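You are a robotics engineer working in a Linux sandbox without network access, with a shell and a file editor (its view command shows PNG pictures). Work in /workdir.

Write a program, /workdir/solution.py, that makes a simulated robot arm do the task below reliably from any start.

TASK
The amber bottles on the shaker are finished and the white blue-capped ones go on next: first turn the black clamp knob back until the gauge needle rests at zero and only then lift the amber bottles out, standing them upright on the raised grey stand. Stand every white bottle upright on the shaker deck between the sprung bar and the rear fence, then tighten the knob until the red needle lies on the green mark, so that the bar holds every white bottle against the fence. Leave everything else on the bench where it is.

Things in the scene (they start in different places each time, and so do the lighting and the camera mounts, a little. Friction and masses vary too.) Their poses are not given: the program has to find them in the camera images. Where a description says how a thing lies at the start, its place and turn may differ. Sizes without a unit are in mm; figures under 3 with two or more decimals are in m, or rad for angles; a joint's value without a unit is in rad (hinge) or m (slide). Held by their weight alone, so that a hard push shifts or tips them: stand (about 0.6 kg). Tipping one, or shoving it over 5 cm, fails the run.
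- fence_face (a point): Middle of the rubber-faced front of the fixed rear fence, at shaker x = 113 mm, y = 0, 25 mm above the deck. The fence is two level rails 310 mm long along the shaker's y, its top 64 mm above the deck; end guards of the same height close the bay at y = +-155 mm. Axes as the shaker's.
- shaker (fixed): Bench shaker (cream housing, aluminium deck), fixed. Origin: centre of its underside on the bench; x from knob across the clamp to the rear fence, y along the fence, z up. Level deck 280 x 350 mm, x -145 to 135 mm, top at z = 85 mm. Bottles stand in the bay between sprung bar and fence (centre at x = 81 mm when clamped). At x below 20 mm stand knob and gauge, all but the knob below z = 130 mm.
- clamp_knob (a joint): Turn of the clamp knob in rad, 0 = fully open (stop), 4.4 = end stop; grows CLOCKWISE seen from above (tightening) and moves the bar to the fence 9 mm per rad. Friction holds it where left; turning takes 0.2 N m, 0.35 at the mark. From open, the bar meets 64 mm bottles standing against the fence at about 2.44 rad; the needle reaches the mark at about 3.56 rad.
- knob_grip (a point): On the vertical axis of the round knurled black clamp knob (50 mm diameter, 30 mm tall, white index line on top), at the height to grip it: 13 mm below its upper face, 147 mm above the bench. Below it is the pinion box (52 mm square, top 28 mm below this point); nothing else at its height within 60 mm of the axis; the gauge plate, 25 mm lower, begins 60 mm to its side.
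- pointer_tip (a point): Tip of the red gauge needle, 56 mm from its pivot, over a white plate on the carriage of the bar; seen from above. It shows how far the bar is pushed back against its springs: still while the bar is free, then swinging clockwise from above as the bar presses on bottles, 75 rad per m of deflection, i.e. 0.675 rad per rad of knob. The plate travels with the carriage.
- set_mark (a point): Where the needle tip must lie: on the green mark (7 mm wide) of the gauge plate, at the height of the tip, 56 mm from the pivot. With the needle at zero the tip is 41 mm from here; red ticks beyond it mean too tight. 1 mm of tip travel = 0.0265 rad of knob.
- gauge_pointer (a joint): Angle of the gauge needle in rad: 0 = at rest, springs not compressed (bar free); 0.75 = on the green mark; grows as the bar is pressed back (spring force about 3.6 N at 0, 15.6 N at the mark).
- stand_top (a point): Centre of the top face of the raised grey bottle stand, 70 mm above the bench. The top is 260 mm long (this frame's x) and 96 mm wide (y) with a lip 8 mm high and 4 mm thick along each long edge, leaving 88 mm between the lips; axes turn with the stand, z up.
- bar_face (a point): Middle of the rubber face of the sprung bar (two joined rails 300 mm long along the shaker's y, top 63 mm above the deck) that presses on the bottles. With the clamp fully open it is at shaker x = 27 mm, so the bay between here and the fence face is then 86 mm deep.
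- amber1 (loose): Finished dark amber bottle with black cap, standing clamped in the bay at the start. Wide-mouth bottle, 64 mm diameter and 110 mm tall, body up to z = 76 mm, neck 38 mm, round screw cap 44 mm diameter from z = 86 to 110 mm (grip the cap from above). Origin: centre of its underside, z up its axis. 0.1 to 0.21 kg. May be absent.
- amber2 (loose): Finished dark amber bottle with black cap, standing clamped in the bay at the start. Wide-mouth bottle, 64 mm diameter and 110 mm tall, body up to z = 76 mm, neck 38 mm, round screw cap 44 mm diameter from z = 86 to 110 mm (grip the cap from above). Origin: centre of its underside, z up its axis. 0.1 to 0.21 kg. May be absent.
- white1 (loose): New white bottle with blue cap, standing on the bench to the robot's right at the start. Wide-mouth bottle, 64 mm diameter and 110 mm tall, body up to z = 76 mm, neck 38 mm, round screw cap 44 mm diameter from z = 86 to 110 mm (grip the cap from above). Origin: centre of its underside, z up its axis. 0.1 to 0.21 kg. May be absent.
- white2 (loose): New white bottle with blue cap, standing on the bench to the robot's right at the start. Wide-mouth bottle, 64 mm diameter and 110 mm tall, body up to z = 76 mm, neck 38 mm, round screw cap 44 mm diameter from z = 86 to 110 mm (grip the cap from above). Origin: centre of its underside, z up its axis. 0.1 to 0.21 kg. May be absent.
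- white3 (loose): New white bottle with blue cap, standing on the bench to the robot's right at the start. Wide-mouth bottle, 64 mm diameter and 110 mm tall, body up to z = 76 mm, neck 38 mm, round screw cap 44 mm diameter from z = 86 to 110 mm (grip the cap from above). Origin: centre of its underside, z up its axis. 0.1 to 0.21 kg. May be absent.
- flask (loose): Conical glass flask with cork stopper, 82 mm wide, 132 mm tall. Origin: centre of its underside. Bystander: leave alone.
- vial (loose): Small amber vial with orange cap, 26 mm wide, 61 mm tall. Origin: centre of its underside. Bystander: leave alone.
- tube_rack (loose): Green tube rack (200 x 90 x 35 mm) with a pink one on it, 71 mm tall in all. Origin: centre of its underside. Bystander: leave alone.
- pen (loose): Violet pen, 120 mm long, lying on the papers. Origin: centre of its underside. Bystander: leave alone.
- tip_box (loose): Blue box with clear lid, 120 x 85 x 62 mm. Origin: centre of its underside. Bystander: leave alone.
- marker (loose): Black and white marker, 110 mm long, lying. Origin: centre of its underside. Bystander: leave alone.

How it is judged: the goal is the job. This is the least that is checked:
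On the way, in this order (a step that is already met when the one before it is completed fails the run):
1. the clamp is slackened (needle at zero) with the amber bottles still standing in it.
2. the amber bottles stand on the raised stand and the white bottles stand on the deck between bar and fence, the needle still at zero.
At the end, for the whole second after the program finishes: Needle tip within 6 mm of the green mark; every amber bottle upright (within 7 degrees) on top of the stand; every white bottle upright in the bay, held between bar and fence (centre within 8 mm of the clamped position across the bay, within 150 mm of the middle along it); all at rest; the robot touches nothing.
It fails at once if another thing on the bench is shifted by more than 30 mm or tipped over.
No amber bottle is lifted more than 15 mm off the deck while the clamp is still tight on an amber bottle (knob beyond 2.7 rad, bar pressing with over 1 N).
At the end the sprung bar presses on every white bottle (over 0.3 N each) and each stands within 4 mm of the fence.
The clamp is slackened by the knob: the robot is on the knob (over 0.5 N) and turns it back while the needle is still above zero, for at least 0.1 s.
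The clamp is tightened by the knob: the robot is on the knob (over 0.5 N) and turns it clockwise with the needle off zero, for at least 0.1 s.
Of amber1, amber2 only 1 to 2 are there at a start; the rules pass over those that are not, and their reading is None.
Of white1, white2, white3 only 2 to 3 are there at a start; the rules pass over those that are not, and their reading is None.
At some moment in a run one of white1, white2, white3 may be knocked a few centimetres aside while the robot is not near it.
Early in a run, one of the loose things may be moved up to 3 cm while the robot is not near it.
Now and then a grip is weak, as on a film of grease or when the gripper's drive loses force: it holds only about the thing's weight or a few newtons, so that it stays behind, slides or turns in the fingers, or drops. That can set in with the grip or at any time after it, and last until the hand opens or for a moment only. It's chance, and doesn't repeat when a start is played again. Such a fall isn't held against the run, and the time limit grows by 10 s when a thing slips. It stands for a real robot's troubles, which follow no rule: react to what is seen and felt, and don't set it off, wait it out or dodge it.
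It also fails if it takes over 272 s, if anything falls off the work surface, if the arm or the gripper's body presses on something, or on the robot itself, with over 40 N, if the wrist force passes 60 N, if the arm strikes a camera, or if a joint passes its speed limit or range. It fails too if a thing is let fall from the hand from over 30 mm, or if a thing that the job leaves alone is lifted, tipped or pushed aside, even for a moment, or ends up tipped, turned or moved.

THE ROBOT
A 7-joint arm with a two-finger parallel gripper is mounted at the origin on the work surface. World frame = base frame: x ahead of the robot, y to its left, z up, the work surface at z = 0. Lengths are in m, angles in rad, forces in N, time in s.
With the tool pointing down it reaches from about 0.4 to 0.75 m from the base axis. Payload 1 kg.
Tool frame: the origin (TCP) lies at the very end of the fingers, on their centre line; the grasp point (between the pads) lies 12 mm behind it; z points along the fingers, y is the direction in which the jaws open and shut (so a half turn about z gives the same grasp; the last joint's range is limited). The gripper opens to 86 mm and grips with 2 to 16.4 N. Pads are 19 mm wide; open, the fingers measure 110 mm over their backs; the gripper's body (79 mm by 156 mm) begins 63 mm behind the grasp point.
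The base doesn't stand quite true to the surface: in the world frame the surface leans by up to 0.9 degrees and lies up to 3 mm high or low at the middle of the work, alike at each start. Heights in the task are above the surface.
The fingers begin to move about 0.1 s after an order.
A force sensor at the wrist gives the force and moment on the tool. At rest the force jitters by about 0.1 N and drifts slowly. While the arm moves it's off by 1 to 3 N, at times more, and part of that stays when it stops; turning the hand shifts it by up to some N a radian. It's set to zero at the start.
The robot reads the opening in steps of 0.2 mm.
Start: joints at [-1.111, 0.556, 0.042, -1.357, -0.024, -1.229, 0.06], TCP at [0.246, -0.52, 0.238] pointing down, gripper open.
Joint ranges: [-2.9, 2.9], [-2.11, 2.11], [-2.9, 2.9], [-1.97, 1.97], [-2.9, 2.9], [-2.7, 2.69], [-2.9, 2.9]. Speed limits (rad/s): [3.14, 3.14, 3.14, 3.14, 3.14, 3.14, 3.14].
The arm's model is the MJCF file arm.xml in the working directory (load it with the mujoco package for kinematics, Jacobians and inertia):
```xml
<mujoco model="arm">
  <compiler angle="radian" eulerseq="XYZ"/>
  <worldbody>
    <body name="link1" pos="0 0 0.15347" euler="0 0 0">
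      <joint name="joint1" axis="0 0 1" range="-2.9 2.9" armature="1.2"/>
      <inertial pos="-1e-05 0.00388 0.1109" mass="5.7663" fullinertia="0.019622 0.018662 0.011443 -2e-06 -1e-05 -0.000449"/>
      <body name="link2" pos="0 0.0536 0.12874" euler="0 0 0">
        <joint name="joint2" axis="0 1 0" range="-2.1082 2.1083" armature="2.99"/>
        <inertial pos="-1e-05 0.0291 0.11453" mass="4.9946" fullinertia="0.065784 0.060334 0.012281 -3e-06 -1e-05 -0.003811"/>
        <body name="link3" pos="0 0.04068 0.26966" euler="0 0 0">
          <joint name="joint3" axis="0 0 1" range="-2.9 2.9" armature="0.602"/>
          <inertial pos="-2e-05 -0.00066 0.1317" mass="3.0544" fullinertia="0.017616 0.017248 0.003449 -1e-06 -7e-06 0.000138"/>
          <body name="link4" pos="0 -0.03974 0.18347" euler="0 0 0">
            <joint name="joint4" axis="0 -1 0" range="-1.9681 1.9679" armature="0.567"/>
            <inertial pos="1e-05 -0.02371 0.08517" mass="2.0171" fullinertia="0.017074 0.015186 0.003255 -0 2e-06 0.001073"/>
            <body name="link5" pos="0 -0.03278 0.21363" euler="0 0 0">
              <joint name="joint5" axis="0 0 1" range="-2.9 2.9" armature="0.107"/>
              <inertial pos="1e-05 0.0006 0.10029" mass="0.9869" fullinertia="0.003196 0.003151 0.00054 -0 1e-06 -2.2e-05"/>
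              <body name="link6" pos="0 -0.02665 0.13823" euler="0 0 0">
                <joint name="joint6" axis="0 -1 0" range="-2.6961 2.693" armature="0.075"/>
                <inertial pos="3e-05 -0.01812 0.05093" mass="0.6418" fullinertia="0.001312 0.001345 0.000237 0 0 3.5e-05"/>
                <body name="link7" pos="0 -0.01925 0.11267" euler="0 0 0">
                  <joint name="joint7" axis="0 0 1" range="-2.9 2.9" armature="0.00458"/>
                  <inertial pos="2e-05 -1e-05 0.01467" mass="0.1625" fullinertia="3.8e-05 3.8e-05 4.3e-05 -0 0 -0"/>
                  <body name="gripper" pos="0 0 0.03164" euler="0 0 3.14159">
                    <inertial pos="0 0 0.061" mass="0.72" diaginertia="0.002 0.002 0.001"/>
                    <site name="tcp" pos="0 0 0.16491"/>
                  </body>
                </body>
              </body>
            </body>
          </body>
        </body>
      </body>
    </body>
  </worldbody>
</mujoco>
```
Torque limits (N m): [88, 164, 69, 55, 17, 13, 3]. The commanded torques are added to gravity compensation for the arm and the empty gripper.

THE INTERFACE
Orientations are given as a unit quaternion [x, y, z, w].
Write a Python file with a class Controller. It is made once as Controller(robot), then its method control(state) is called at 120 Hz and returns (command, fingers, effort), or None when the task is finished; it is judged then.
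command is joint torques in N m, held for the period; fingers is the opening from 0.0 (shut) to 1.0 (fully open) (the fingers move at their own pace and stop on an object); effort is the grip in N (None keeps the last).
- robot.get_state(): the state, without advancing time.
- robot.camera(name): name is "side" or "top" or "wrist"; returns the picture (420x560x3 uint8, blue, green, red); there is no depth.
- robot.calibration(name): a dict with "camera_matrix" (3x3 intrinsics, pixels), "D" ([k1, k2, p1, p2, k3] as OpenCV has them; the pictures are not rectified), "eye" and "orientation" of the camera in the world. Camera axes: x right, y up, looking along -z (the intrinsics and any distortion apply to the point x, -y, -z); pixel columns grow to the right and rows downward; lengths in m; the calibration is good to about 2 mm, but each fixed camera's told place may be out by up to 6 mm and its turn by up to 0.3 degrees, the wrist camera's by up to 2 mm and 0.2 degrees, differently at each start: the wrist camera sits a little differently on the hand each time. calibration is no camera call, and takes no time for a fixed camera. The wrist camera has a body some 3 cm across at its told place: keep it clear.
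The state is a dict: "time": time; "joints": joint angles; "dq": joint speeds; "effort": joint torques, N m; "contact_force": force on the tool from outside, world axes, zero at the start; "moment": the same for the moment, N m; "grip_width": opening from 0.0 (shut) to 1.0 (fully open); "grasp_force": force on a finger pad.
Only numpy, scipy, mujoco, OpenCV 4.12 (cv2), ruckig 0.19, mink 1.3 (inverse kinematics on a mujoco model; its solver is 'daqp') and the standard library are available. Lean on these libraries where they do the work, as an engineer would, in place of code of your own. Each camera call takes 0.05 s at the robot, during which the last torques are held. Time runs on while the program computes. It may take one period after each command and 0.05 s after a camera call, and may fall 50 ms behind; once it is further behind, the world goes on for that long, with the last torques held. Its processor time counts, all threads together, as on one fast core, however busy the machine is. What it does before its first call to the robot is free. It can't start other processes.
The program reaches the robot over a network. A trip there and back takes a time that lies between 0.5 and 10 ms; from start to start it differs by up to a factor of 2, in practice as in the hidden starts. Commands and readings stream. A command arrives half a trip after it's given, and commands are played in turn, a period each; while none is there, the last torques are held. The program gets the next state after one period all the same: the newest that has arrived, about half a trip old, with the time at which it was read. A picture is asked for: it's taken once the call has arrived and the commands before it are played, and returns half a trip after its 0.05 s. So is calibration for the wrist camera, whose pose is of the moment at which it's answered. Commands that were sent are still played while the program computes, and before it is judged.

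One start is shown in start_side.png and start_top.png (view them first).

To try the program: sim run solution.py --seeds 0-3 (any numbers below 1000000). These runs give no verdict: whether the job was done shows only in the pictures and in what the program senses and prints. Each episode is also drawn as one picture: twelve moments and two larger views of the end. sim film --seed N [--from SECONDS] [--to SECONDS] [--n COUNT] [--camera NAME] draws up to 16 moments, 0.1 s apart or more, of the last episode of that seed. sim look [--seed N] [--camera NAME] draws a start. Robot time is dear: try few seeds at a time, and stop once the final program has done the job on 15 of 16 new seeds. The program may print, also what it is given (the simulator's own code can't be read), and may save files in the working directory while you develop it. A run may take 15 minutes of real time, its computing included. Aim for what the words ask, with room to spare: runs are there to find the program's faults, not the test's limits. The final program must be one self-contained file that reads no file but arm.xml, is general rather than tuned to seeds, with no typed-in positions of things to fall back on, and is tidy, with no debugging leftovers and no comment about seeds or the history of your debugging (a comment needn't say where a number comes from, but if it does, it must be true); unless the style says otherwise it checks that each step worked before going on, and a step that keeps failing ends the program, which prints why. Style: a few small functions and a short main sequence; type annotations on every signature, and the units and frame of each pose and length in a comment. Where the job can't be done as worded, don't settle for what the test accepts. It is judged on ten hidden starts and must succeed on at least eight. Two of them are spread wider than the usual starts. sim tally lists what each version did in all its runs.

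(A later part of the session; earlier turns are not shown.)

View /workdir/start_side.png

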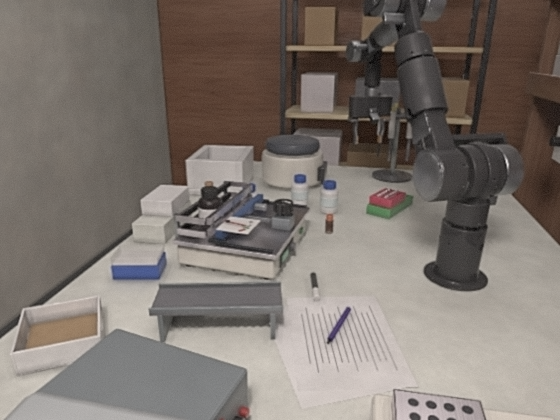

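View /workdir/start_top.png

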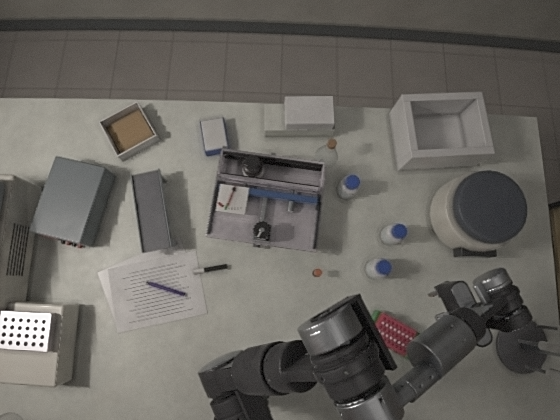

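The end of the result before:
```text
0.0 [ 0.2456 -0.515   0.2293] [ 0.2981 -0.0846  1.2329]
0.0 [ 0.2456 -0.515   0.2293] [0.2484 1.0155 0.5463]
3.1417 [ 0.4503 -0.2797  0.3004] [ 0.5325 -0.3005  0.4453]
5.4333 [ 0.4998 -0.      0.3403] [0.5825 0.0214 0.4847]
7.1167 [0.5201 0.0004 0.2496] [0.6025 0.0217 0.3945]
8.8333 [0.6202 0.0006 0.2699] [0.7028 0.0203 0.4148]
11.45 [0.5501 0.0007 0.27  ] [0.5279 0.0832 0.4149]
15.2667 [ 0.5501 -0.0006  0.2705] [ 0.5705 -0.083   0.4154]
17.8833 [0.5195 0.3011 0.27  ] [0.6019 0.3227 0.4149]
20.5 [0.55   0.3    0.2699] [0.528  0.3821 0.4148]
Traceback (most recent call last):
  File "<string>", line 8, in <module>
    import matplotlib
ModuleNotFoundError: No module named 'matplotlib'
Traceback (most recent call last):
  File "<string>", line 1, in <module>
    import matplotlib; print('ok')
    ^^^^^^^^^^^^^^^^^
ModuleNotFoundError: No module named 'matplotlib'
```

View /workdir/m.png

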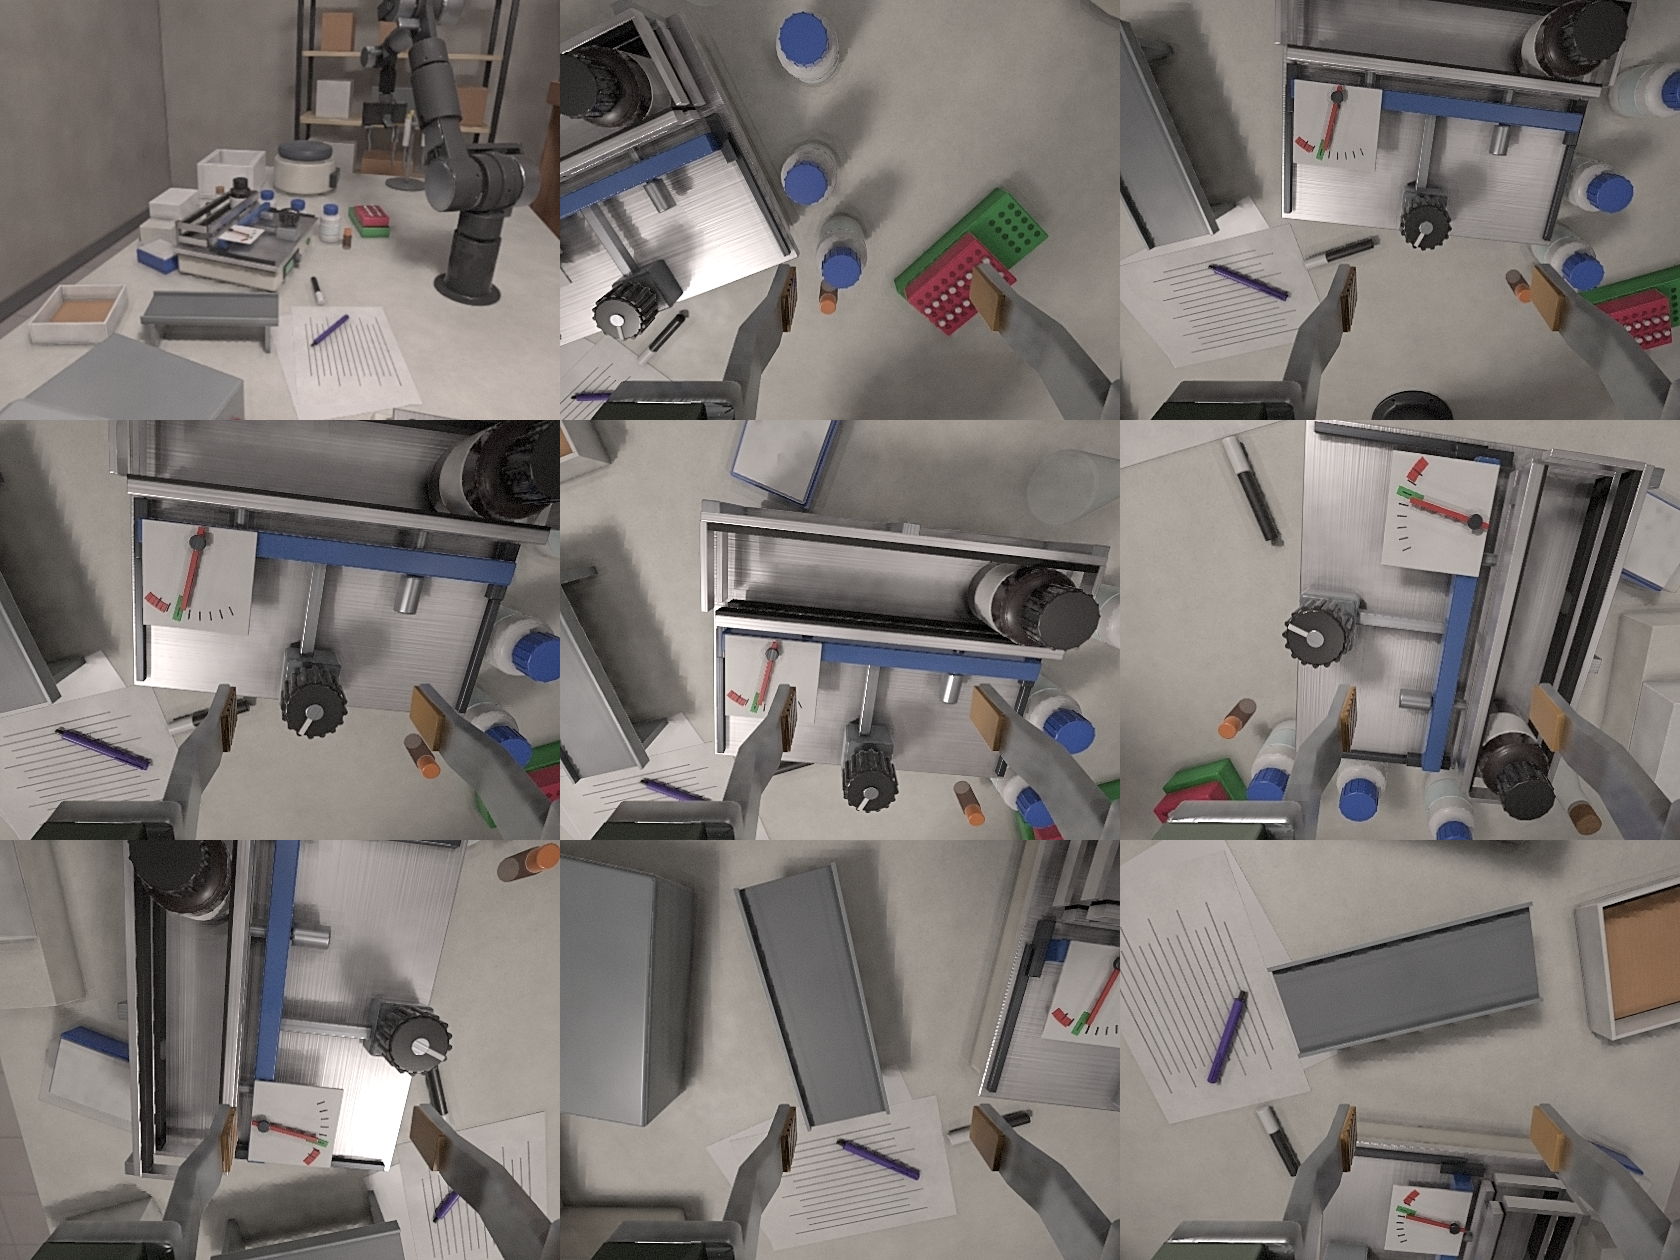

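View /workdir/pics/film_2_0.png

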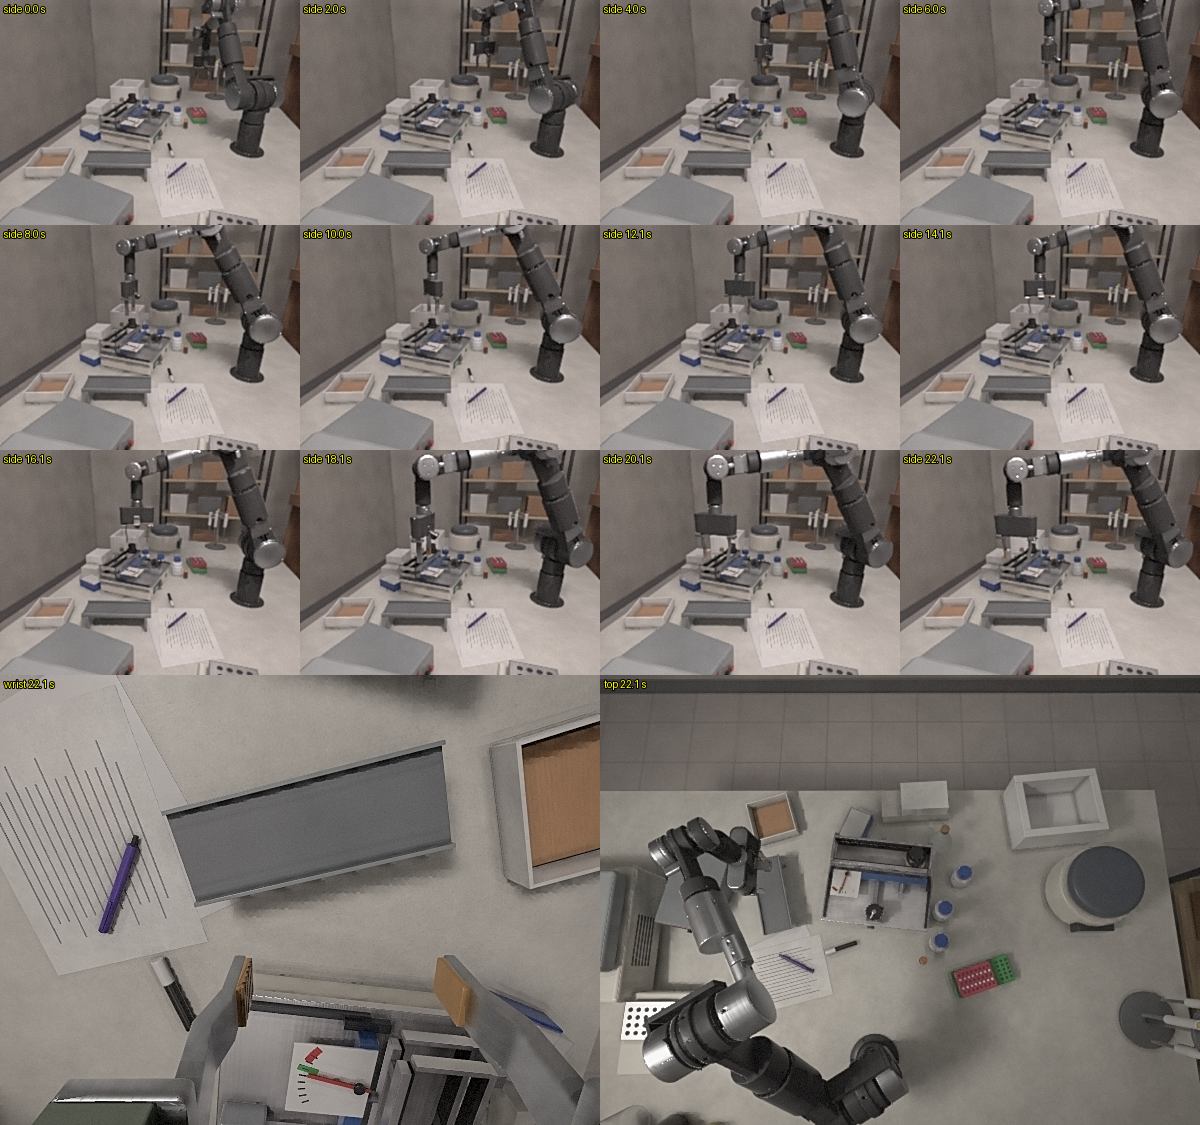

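```bash
cd /workdir; cat > dev/util.py <<'E'
import pickle,cv2,numpy as np
from scipy.spatial.transform import Rotation
np.set_printoptions(precision=4,suppress=True,linewidth=200)
def cam(s):
    c=s['cal']; return np.array(c['camera_matrix']),np.array(c['D']),np.array(c['eye']),Rotation.from_quat(c['orientation']).as_matrix()@np.diag([1,-1,-1])
def proj(s,P):
    K,D,e,R=cam(s); q=(np.asarray(P,float)-e)@R; x=q[...,:2]/q[...,2:]; r2=(x*x).sum(-1,keepdims=True)
    return x*(1+D[0]*r2)*K[0,0]+K[:2,2]
def ray(s,uv):
    K,D,e,R=cam(s); x=cv2.undistortPoints(np.array(uv,float).reshape(-1,1,2),K,D).reshape(-1,2)
    return e,np.c_[x,np.ones(len(x))]@R.T
def back(s,uv,z):
    e,d=ray(s,uv); return e+d*((z-e[2])/d[:,2:])
def tri(obs):
    A=0;b=0
    for s,uv in obs:
        e,d=ray(s,uv); d=d[0]/np.linalg.norm(d); M=np.eye(3)-np.outer(d,d); A=A+M; b=b+M@e
    p=np.linalg.solve(A,b); return p,[proj(s,p)-uv for s,uv in obs]
def ortho(s,c,z,size,res,yaw=0):
    n=int(size/res); g=(n/2-np.arange(n))*res; X,Y=np.meshgrid(g,g,indexing='ij')
    P=np.stack([c[0]+X*np.cos(yaw)-Y*np.sin(yaw),c[1]+X*np.sin(yaw)+Y*np.cos(yaw),X*0+z],-1)
    uv=proj(s,P).astype(np.float32); return cv2.remap(s['im'],uv,None,cv2.INTER_CUBIC)
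def plot(series,t,fn='m.png',w=1500,h=170):
    out=[]
    for name,Y in series:
        Y=np.asarray(Y).reshape(len(t),-1); im=np.full((h,w,3),255,np.uint8); lo,hi=Y.min(),Y.max()+1e-9
        cols=[(0,0,220),(0,160,0),(220,0,0),(0,160,200),(200,0,200),(200,180,0),(0,0,0)]
        if lo<0<hi: y0=int(h-5-(0-lo)/(hi-lo)*(h-10)); cv2.line(im,(0,y0),(w,y0),(200,200,200))
        step=max(1,int((t[-1]-t[0])/15))
        for k in range(int(t[0])+1,int(t[-1])+1,step):
            x=int((k-t[0])/(t[-1]-t[0])*(w-1)); cv2.line(im,(x,0),(x,h),(230,230,230)); cv2.putText(im,str(k),(x,h-3),0,0.35,(90,90,90))
        for i in range(Y.shape[1]):
            cv2.polylines(im,[np.c_[(t-t[0])/(t[-1]-t[0])*(w-1),h-5-(Y[:,i]-lo)/(hi-lo)*(h-10)].astype(np.int32)],False,cols[i%7])
        cv2.putText(im,f'{name} [{lo:.4g},{hi:.4g}]',(5,14),0,0.5,(0,0,0)); im[-1]=0; out.append(im)
    cv2.imwrite(fn,np.vstack(out))
E
cd dev; python -c "
from util import *
sh,L=pickle.load(open('e1_298146.pkl','rb'))
t=L[:,0]; q=L[:,1:8];q0=L[:,8:15];dq=L[:,15:22];dqd=L[:,22:29];tau=L[:,29:36];I=L[:,36:43];p=L[:,43:46];g=L[:,46:51];F=L[:,51:54];M=L[:,54:57];ff=L[:,59:66]
plot([('qerr',q0-q),('perr',g[:,:3]-p),('dq',dq),('tau-ff',(tau-ff)[:,:4]),('tau-ff wrist',(tau-ff)[:,4:]),('F',F),('M',M),('q',q)],t,'../m.png')
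for j in range(7):
    k=abs(dqd[:,j])>0.02
    if k.sum()>20: print(j,np.linalg.lstsq(np.c_[np.sign(dqd[k,j]),dqd[k,j],np.ones(k.sum()),ff[k,j]],(tau-ff)[k,j],rcond=None)[0])
cv2.imwrite('../m2.png',np.vstack([np.hstack([cv2.resize(sh[i]['im'],None,fx=1.6,fy=1.6,interpolation=cv2.INTER_CUBIC) for i in ii]) for ii in ((4,5),(6,7))]))
"
```

View /workdir/m.png

View /workdir/m2.png

```text
0 [3.9684 1.5175 0.0654 0.0064]
1 [ 9.2417 11.8536 -0.3175 -0.0658]
2 [ 1.5221 13.5246 -1.5221 -0.8518]
3 [ 3.0237  1.619  -0.0405 -0.0227]
4 [ 0.3923  0.6724  0.6058 -0.4387]
5 [ 0.5188  0.9439  0.0157 -0.4745]
6 [ 0.1563  0.2116 -0.019  -0.3342]
```

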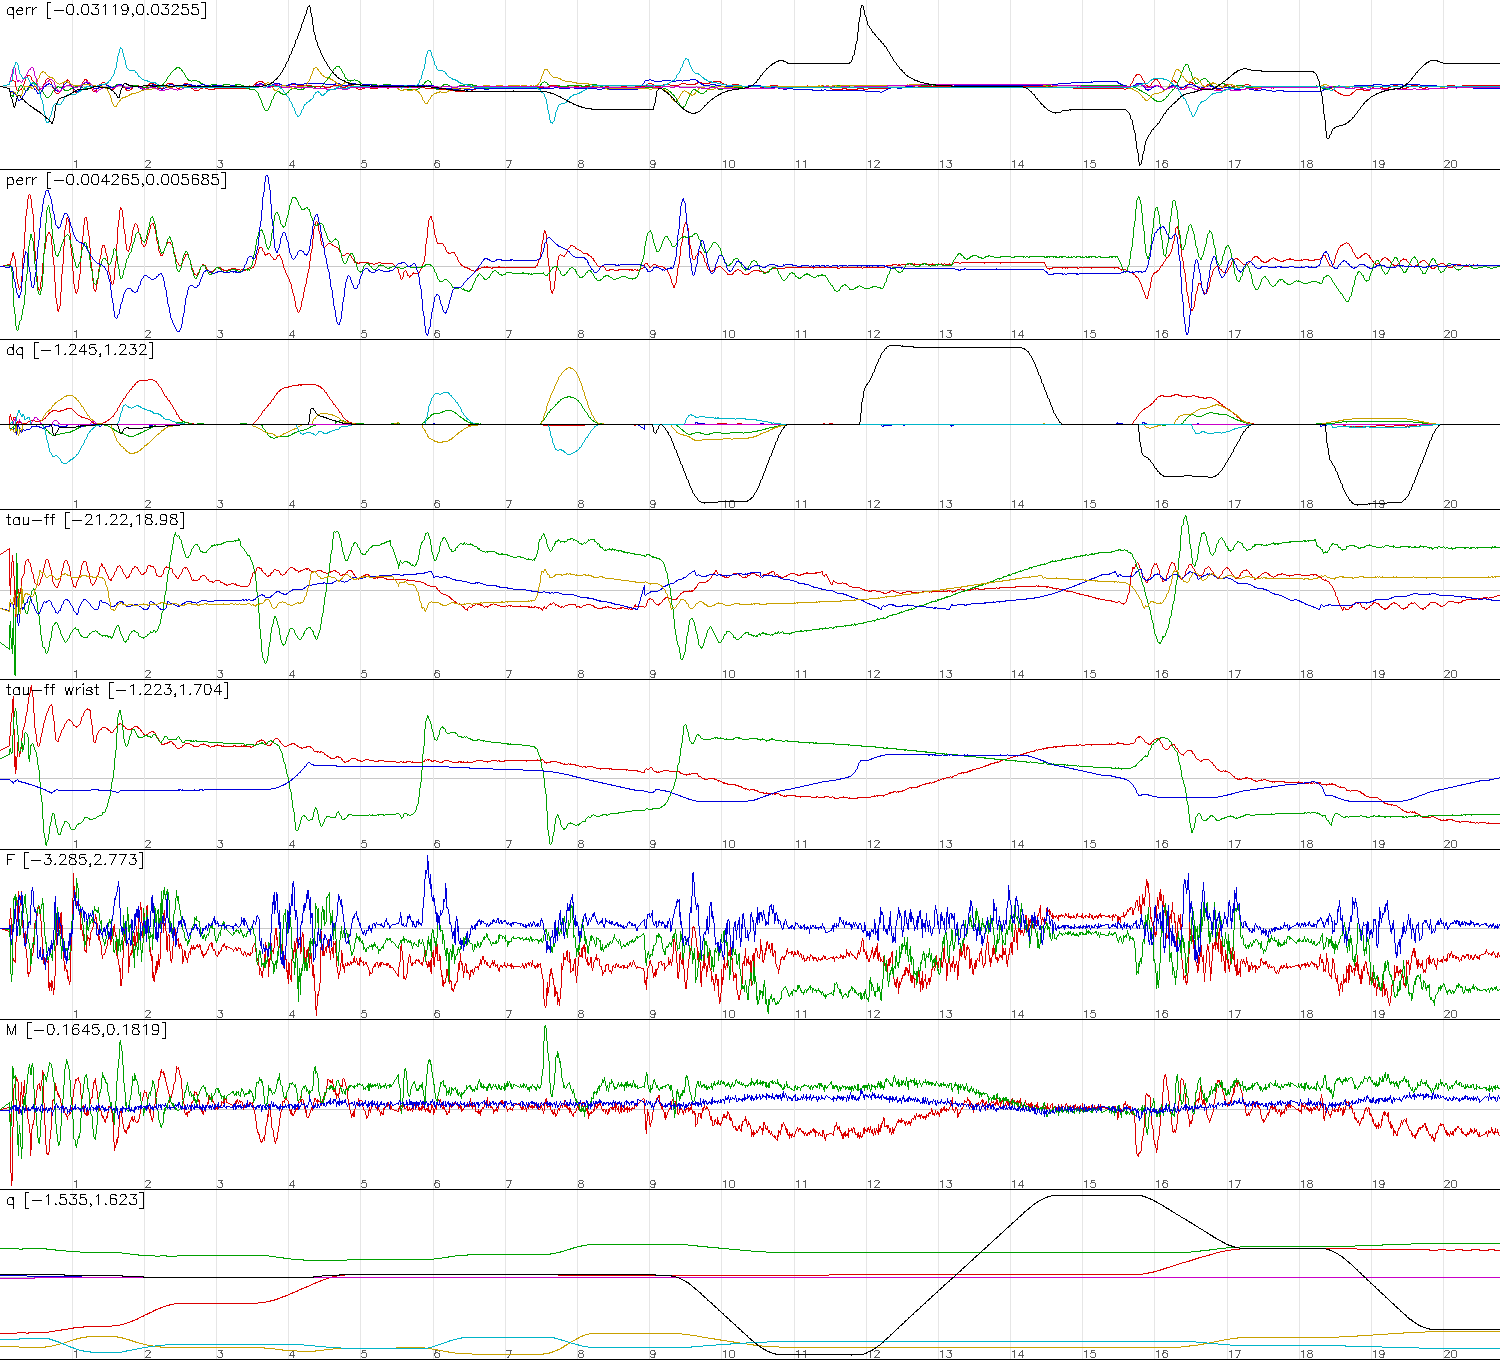

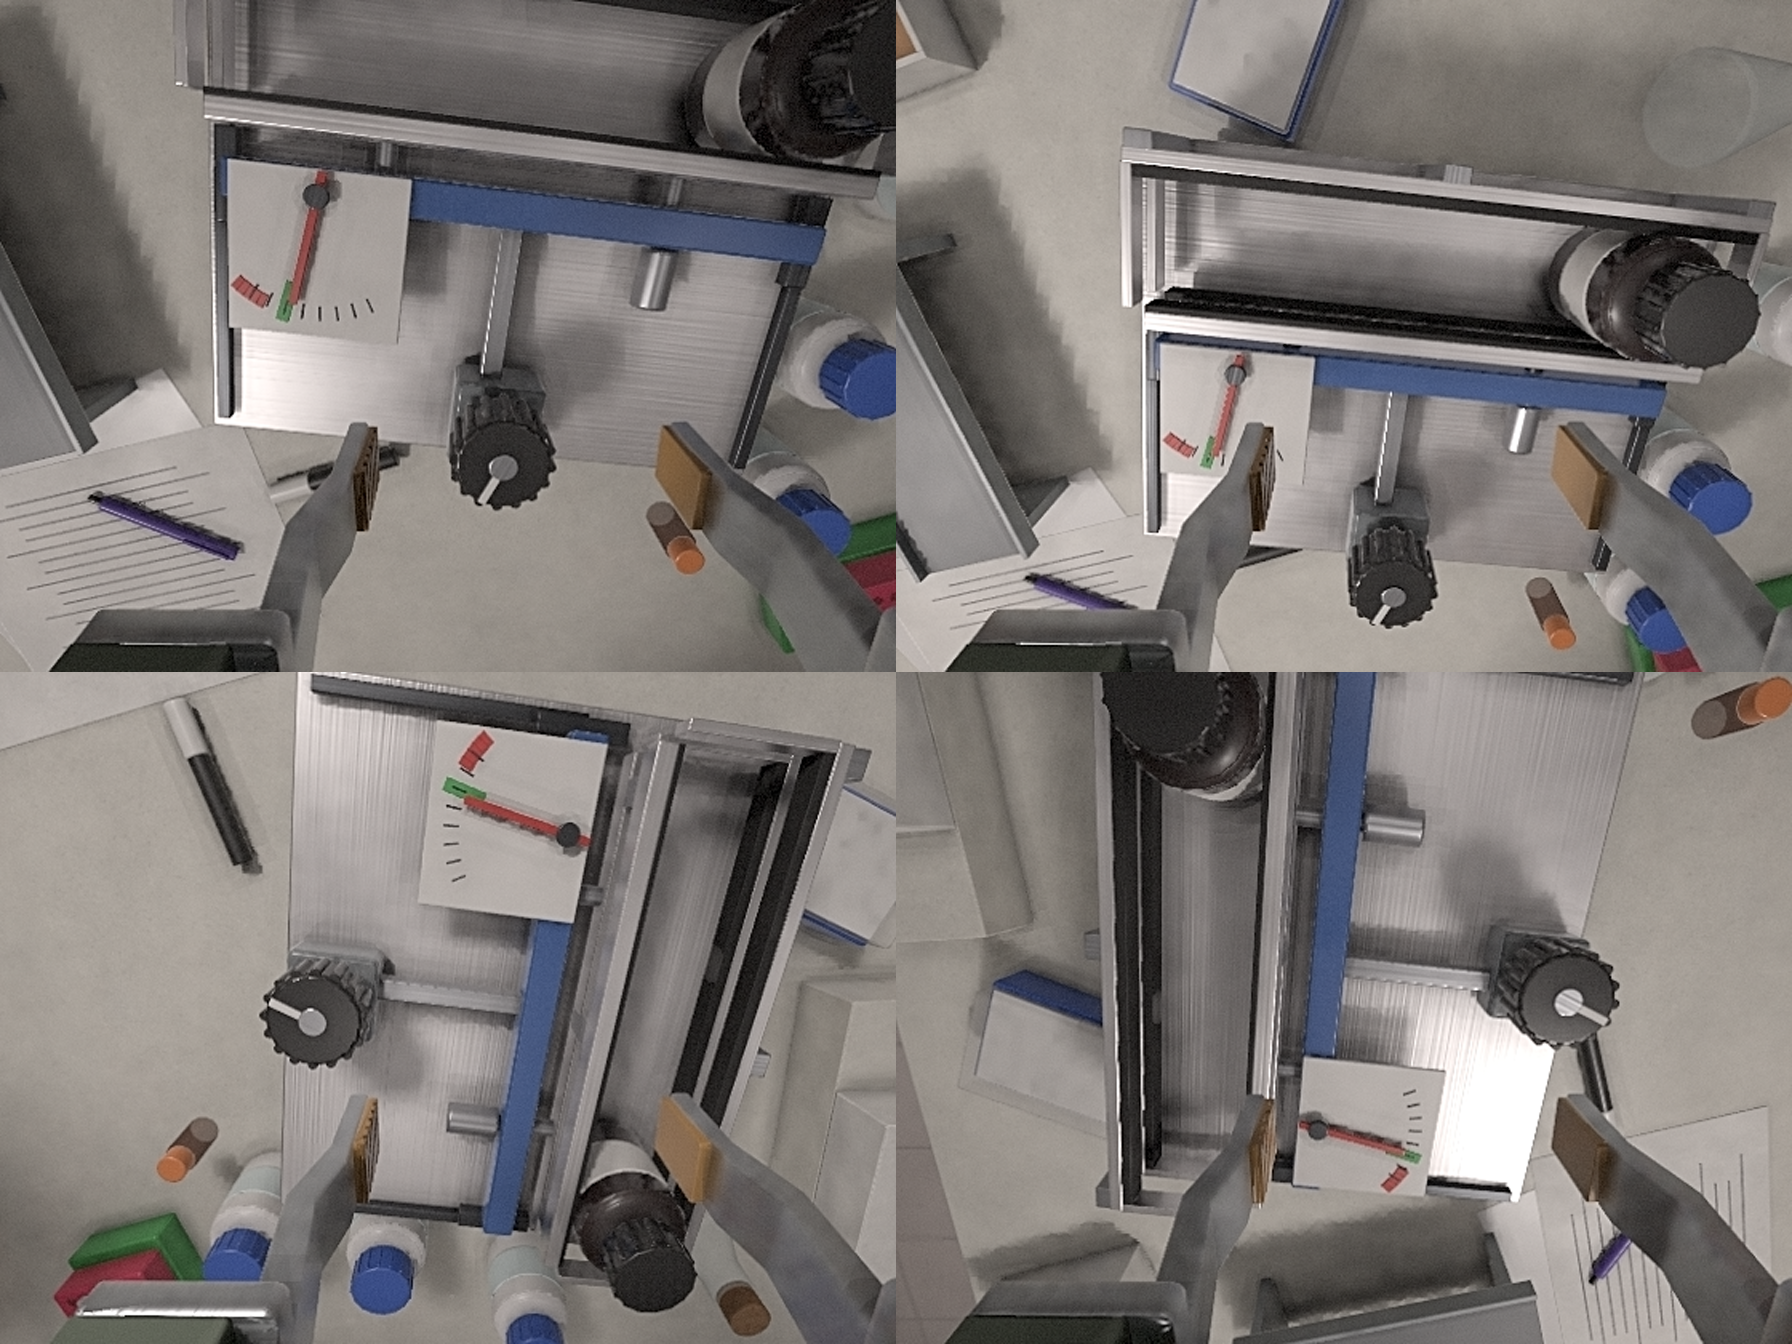

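```bash
cd /workdir/dev; python -c "
from util import *
import mujoco
sh,L=pickle.load(open('e1_298146.pkl','rb'))
t=L[:,0]; q=L[:,1:8];dq=L[:,15:22];tau=L[:,29:36]
print(np.unique(np.round(np.diff(t)*120,2),return_counts=True))
m=mujoco.MjModel.from_xml_path('../arm.xml');d=mujoco.MjData(m);m.opt.gravity[:]=0
d.qpos[:]=q[600];mujoco.mj_forward(m,d);M=np.zeros((7,7));mujoco.mj_fullM(m,d,M) if 0 else None
for i in range(7):
    v=np.zeros(7);mujoco.mj_mulM(m,d,v,np.eye(7)[i]);M[i]=v
print(M)
k=slice(30,330)
for j in (0,1,3,5):
    v=np.gradient(q[k,j],t[k]); print(j,'vel lag',[round(np.std(np.interp(t[k]-l,t[k],v)-dq[k,j])*1000,1) for l in (0,.004,.008,.012,.016,.02,.03)])
acc=np.gradient(np.gradient(q,t,axis=0),t,axis=0)
T=[]
for i in range(len(t)):
    d.qpos[:]=q[i];d.qvel[:]=dq[i];d.qacc[:]=acc[i];mujoco.mj_inverse(m,d);T.append(d.qfrc_inverse.copy())
T=np.array(T)
from scipy.ndimage import gaussian_filter1d as gf
T=gf(T,2,axis=0);tf=gf(tau,2,axis=0)
k=np.arange(70,150)
for l in range(0,8):
    A=np.c_[T[k,0],np.ones(len(k)),dq[k,0]];x,r=np.linalg.lstsq(A,tf[k-l,0],rcond=None)[:2];print(l,x,r)
f=lambda x,y,ox,oy:np.array([(x-ox+.5)/1.6-.5,(y-oy+.5)/1.6-.5])
O=[(0,0),(896,0),(0,672),(896,672)]
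for n,pts in dict(hub=[(503,467),(1393,600),(312,1021),(1568,1003)],pivot=[(316,195),(1235,374),(568,834),(1317,1130)],plate=[(398,343),(1304,485),(418,903),(1443,1071)],plate2=[(411,179),(1313,357),(573,921),(1304,1057)]).items():
    print(n,tri([(sh[4+i],f(*pts[i],*O[i])) for i in range(4)]))
ims=[ortho(sh[i],[0.58,0.0],0.122,0.42,0.0005,-0.11) for i in (3,5,6,7)]
cv2.imwrite('../m2.png',np.vstack([np.hstack(ims[:2]),np.hstack(ims[2:])]))
"
```

View /workdir/m2.png

```text
(array([ 1.  ,  1.01,  9.  , 10.  , 10.01, 15.  ]), array([1599,  799,    1,    4,    3,    1]))
[[ 2.0858 -0.1818  0.501   0.0051  0.0984  0.0048 -0.001 ]
 [-0.1818  4.923   0.167  -0.3745  0.0311  0.0358 -0.    ]
 [ 0.501   0.167   1.0037  0.0056  0.0826  0.0224 -0.001 ]
 [ 0.0051 -0.3745  0.0056  0.948  -0.0257  0.05   -0.    ]
 [ 0.0984  0.0311  0.0826 -0.0257  0.1476 -0.0016  0.0002]
 [ 0.0048  0.0358  0.0224  0.05   -0.0016  0.113  -0.    ]
 [-0.001  -0.     -0.001  -0.      0.0002 -0.      0.0056]]
0 vel lag [np.float64(23.3), np.float64(24.2), np.float64(26.1), np.float64(28.2), np.float64(31.0), np.float64(33.8), np.float64(42.1)]
1 vel lag [np.float64(9.3), np.float64(9.5), np.float64(10.3), np.float64(11.2), np.float64(12.5), np.float64(13.7), np.float64(17.3)]
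3 vel lag [np.float64(9.1), np.float64(10.2), np.float64(12.9), np.float64(16.0), np.float64(19.5), np.float64(23.1), np.float64(32.5)]
5 vel lag [np.float64(10.4), np.float64(12.1), np.float64(16.5), np.float64(20.9), np.float64(26.2), np.float64(31.1), np.float64(43.9)]
0 [0.6671 3.6053 1.9217] [47.9417]
1 [0.7137 3.5251 3.082 ] [14.3147]
2 [0.7326 3.4036 4.4227] [6.3045]
3 [0.7226 3.2408 5.9257] [26.5735]
4 [0.6837 3.0402 7.5569] [73.5299]
5 [0.6174 2.8086 9.2683] [141.4033]
6 [ 0.5263  2.5549 11.0037] [221.0284]
7 [ 0.4137  2.2887 12.7052] [301.2209]
hub (array([ 0.4609, -0.004 ,  0.1665]), [array([0.5203, 0.5431]), array([-0.0902, -1.3273]), array([1.4127, 0.0029]), array([2.2563, 0.8207])])
pivot (array([0.5891, 0.0862, 0.1307]), [array([ 0.84  , -0.0991]), array([-0.0332, -0.1873]), array([ 1.8871, -0.6822]), array([ 1.7109, -0.0247])])
plate (array([0.5125, 0.0498, 0.1266]), [array([ 0.4667, -0.163 ]), array([-0.3195, -0.5415]), array([ 2.2149, -0.0822]), array([2.6799, 0.1798])])
plate2 (array([0.5963, 0.041 , 0.1237]), [array([ 0.4489, -0.2876]), array([ 0.4062, -0.0341]), array([ 1.3053, -0.7061]), array([1.3679, 0.0326])])
```

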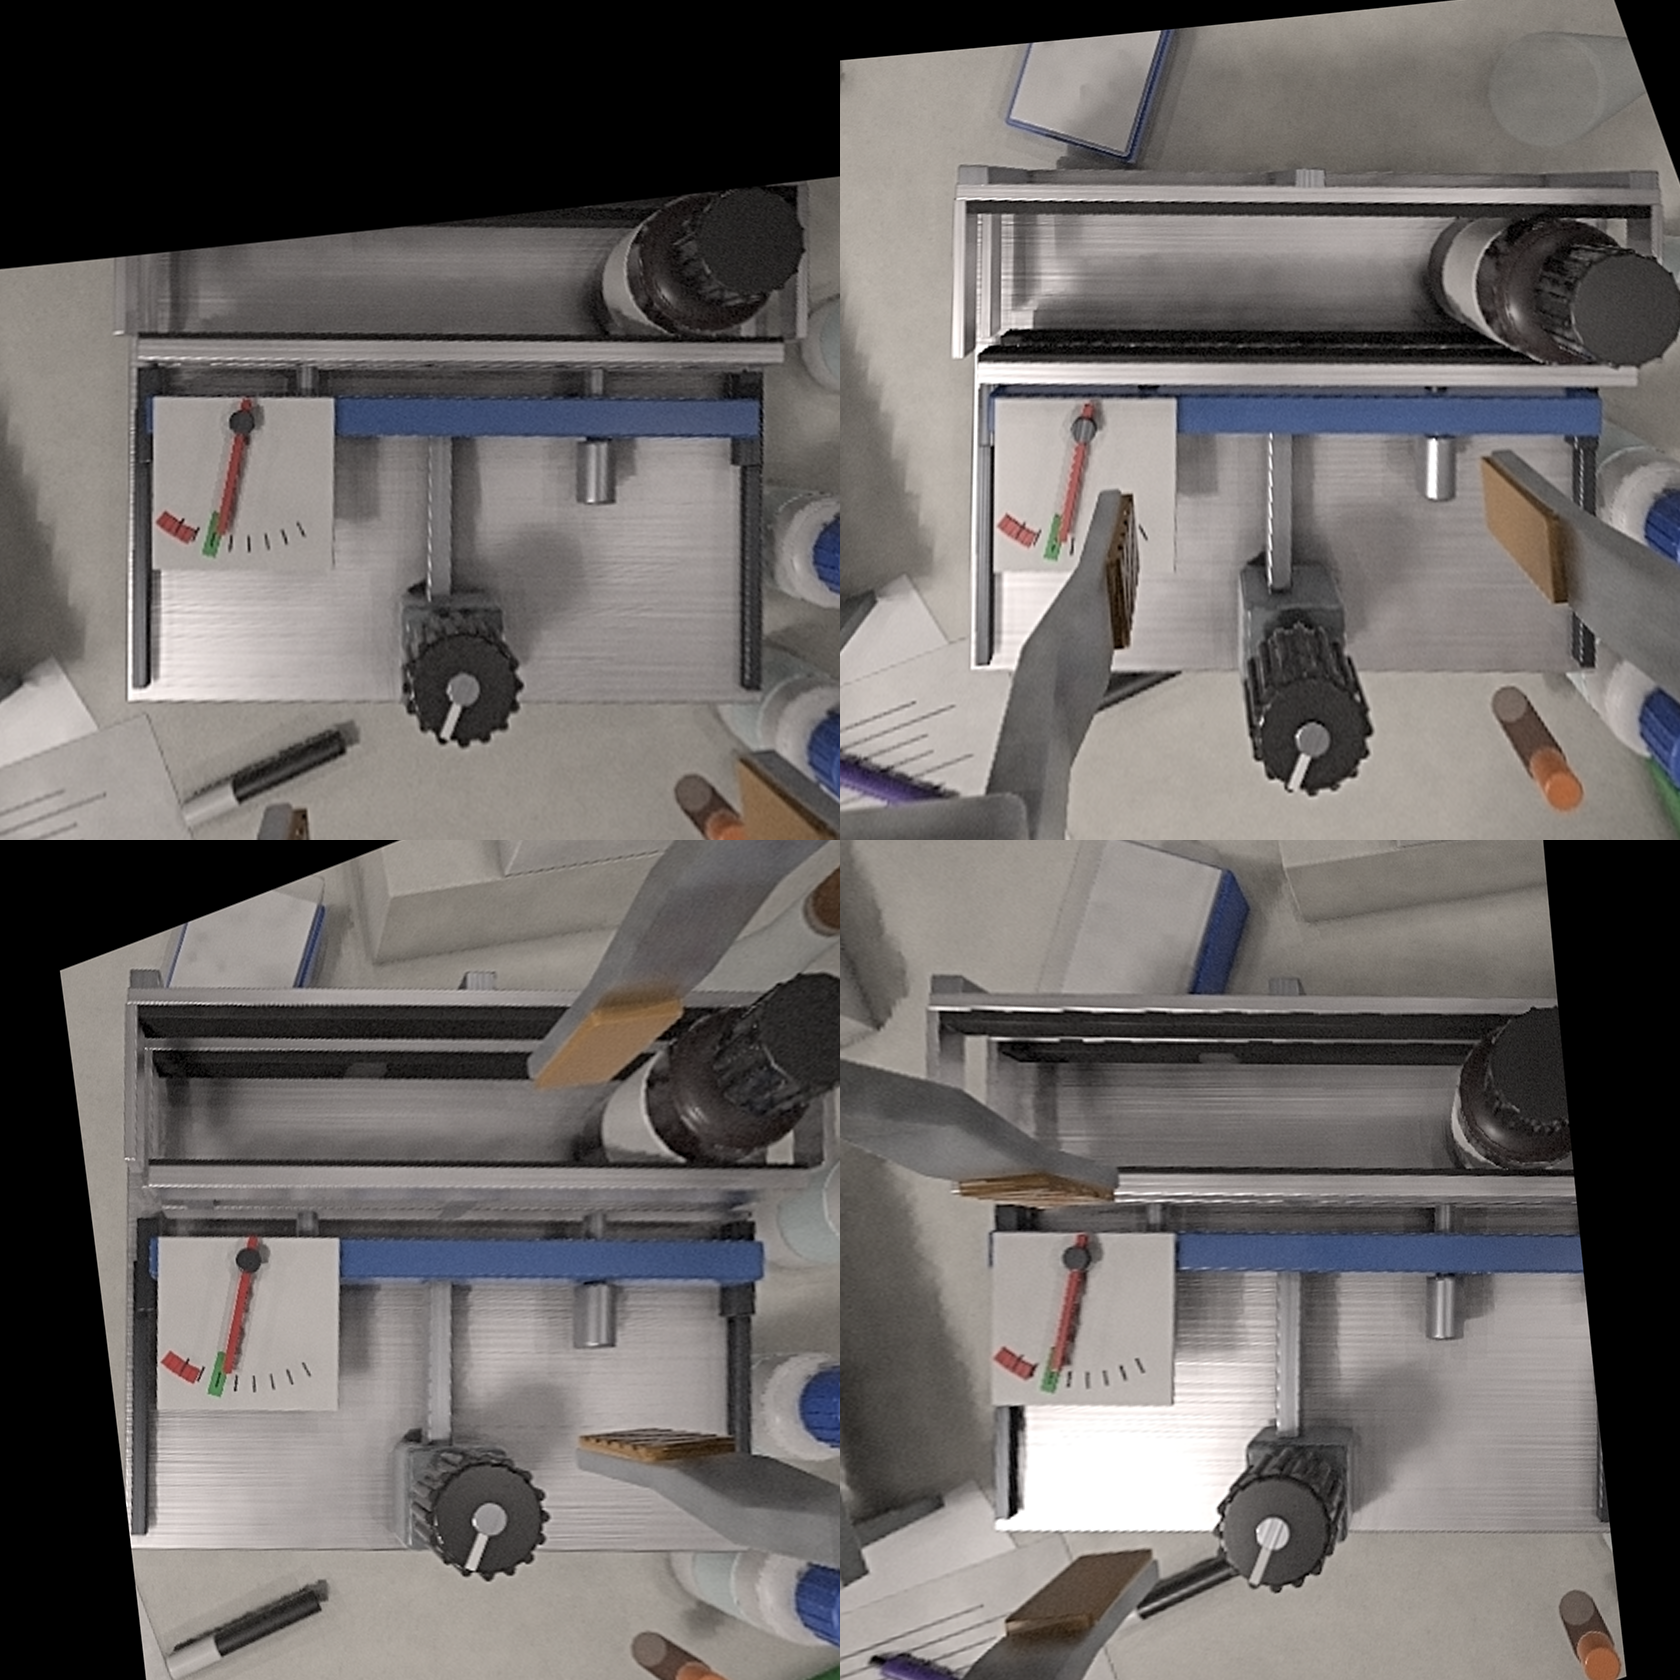

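```bash
cd /workdir; mkdir -p dev/tops; cat > dev/p1.py <<'E'
import numpy as np, pickle
class Controller:
    def __init__(s, robot):
        d=dict(name='top',im=robot.camera('top'),cal=robot.calibration('top'))
        k=int(abs(d['cal']['eye'][0])*1e6); pickle.dump(d,open(f'dev/tops/{k}.pkl','wb')); print(k)
    def control(s,st): return None
E
sim run dev/p1.py --seeds 1-12 | grep -v peaks | grep -v printed | paste -s
cd dev; python -c "
from util import *
import glob,os
fs=sorted(glob.glob('tops/*.pkl'),key=os.path.getmtime)
ims=[cv2.resize(ortho(pickle.load(open(f,'rb')),[0.55,0.0],0.09,1.2,0.002)[130:470],None,fx=1,fy=1) for f in fs]
cv2.imwrite('../m.png',np.vstack([np.hstack(ims[i:i+3]) for i in (0,3,6,9)]))
import mink,mujoco
m=mujoco.MjModel.from_xml_path('../arm.xml')
for z in (0.085,0.15,0.25,0.30,0.35):
  out=[]
  for r in (0.36,0.38,0.40,0.42,0.44,0.72,0.74,0.76,0.78):
    c=mink.Configuration(m);c.update(np.array([0,.556,.04,-1.357,0,-1.229,0]))
    t=mink.FrameTask('tcp','site',1,0.5,lm_damping=1e-2);t.set_target(mink.SE3.from_rotation_and_translation(mink.SO3.from_matrix(np.diag([1.,-1,-1])),np.array([r,0,z])))
    for i in range(300): c.integrate_inplace(mink.solve_ik(c,[t],0.01,'daqp',damping=1e-3,limits=[mink.ConfigurationLimit(m,min_distance_from_limits=0.03)]),0.01)
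    e=t.compute_error(c);out.append((r,round(np.linalg.norm(e[:3])*1000,1),round(np.degrees(np.linalg.norm(e[3:])),1),round(c.q[2],2)))
  print(z,[tuple(map(float,o)) for o in out])
"
```

View /workdir/m.png

```text
seed 1: ran (1.36 s)	    280763	seed 2: ran (1.36 s)	    292223	seed 3: ran (1.36 s)	    305257	seed 4: ran (1.36 s)	    281838	seed 5: ran (1.36 s)	    290664	seed 6: ran (1.36 s)	    317844	seed 7: ran (1.36 s)	    277466	seed 8: ran (1.36 s)	    312691	seed 9: ran (1.36 s)	    291156	seed 10: ran (1.36 s)	    317628	seed 11: ran (1.36 s)	    287785	seed 12: ran (1.36 s)	    300311	12 run
0.085 [(0.36, 0.0, 0.0, -1.0), (0.38, 0.0, 0.0, -0.71), (0.4, 0.0, 0.0, -0.49), (0.42, 0.0, 0.0, -0.37), (0.44, 0.0, 0.0, -0.27), (0.72, 0.0, 0.0, 0.13), (0.74, 0.0, 0.0, 0.16), (0.76, 0.0, 0.0, 0.19), (0.78, 0.0, 0.0, 0.24)]
0.15 [(0.36, 0.0, 0.0, -0.76), (0.38, 0.0, 0.0, -0.53), (0.4, 0.0, 0.0, -0.41), (0.42, 0.0, 0.0, -0.28), (0.44, 0.0, 0.0, -0.14), (0.72, 0.0, 0.0, 0.15), (0.74, 0.0, 0.0, 0.18), (0.76, 0.0, 0.0, 0.21), (0.78, 0.0, 0.0, 0.28)]
0.25 [(0.36, 0.0, 0.0, -0.41), (0.38, 0.0, 0.0, -0.26), (0.4, 0.0, 0.0, -0.1), (0.42, 0.0, 0.0, -0.07), (0.44, 0.0, 0.0, -0.06), (0.72, 0.0, 0.0, 0.19), (0.74, 0.0, 0.0, 0.23), (0.76, 0.0, 0.0, 0.54), (0.78, 4.1, 0.3, 1.81)]
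0.3 [(0.36, 0.0, 0.0, -0.22), (0.38, 0.0, 0.0, -0.08), (0.4, 0.0, 0.0, -0.07), (0.42, 0.0, 0.0, -0.06), (0.44, 0.0, 0.0, -0.05), (0.72, 0.0, 0.0, 0.23), (0.74, 0.0, 0.0, 0.55), (0.76, 3.8, 0.2, 1.82), (0.78, 17.7, 1.2, 1.81)]
0.35 [(0.36, 0.0, 0.0, -0.07), (0.38, 0.0, 0.0, -0.06), (0.4, 0.0, 0.0, -0.05), (0.42, 0.0, 0.0, -0.04), (0.44, 0.0, 0.0, -0.03), (0.72, 0.0, 0.0, 0.83), (0.74, 6.1, 0.4, 1.83), (0.76, 20.2, 1.3, 1.8), (0.78, 43.0, 2.7, 1.7)]
```

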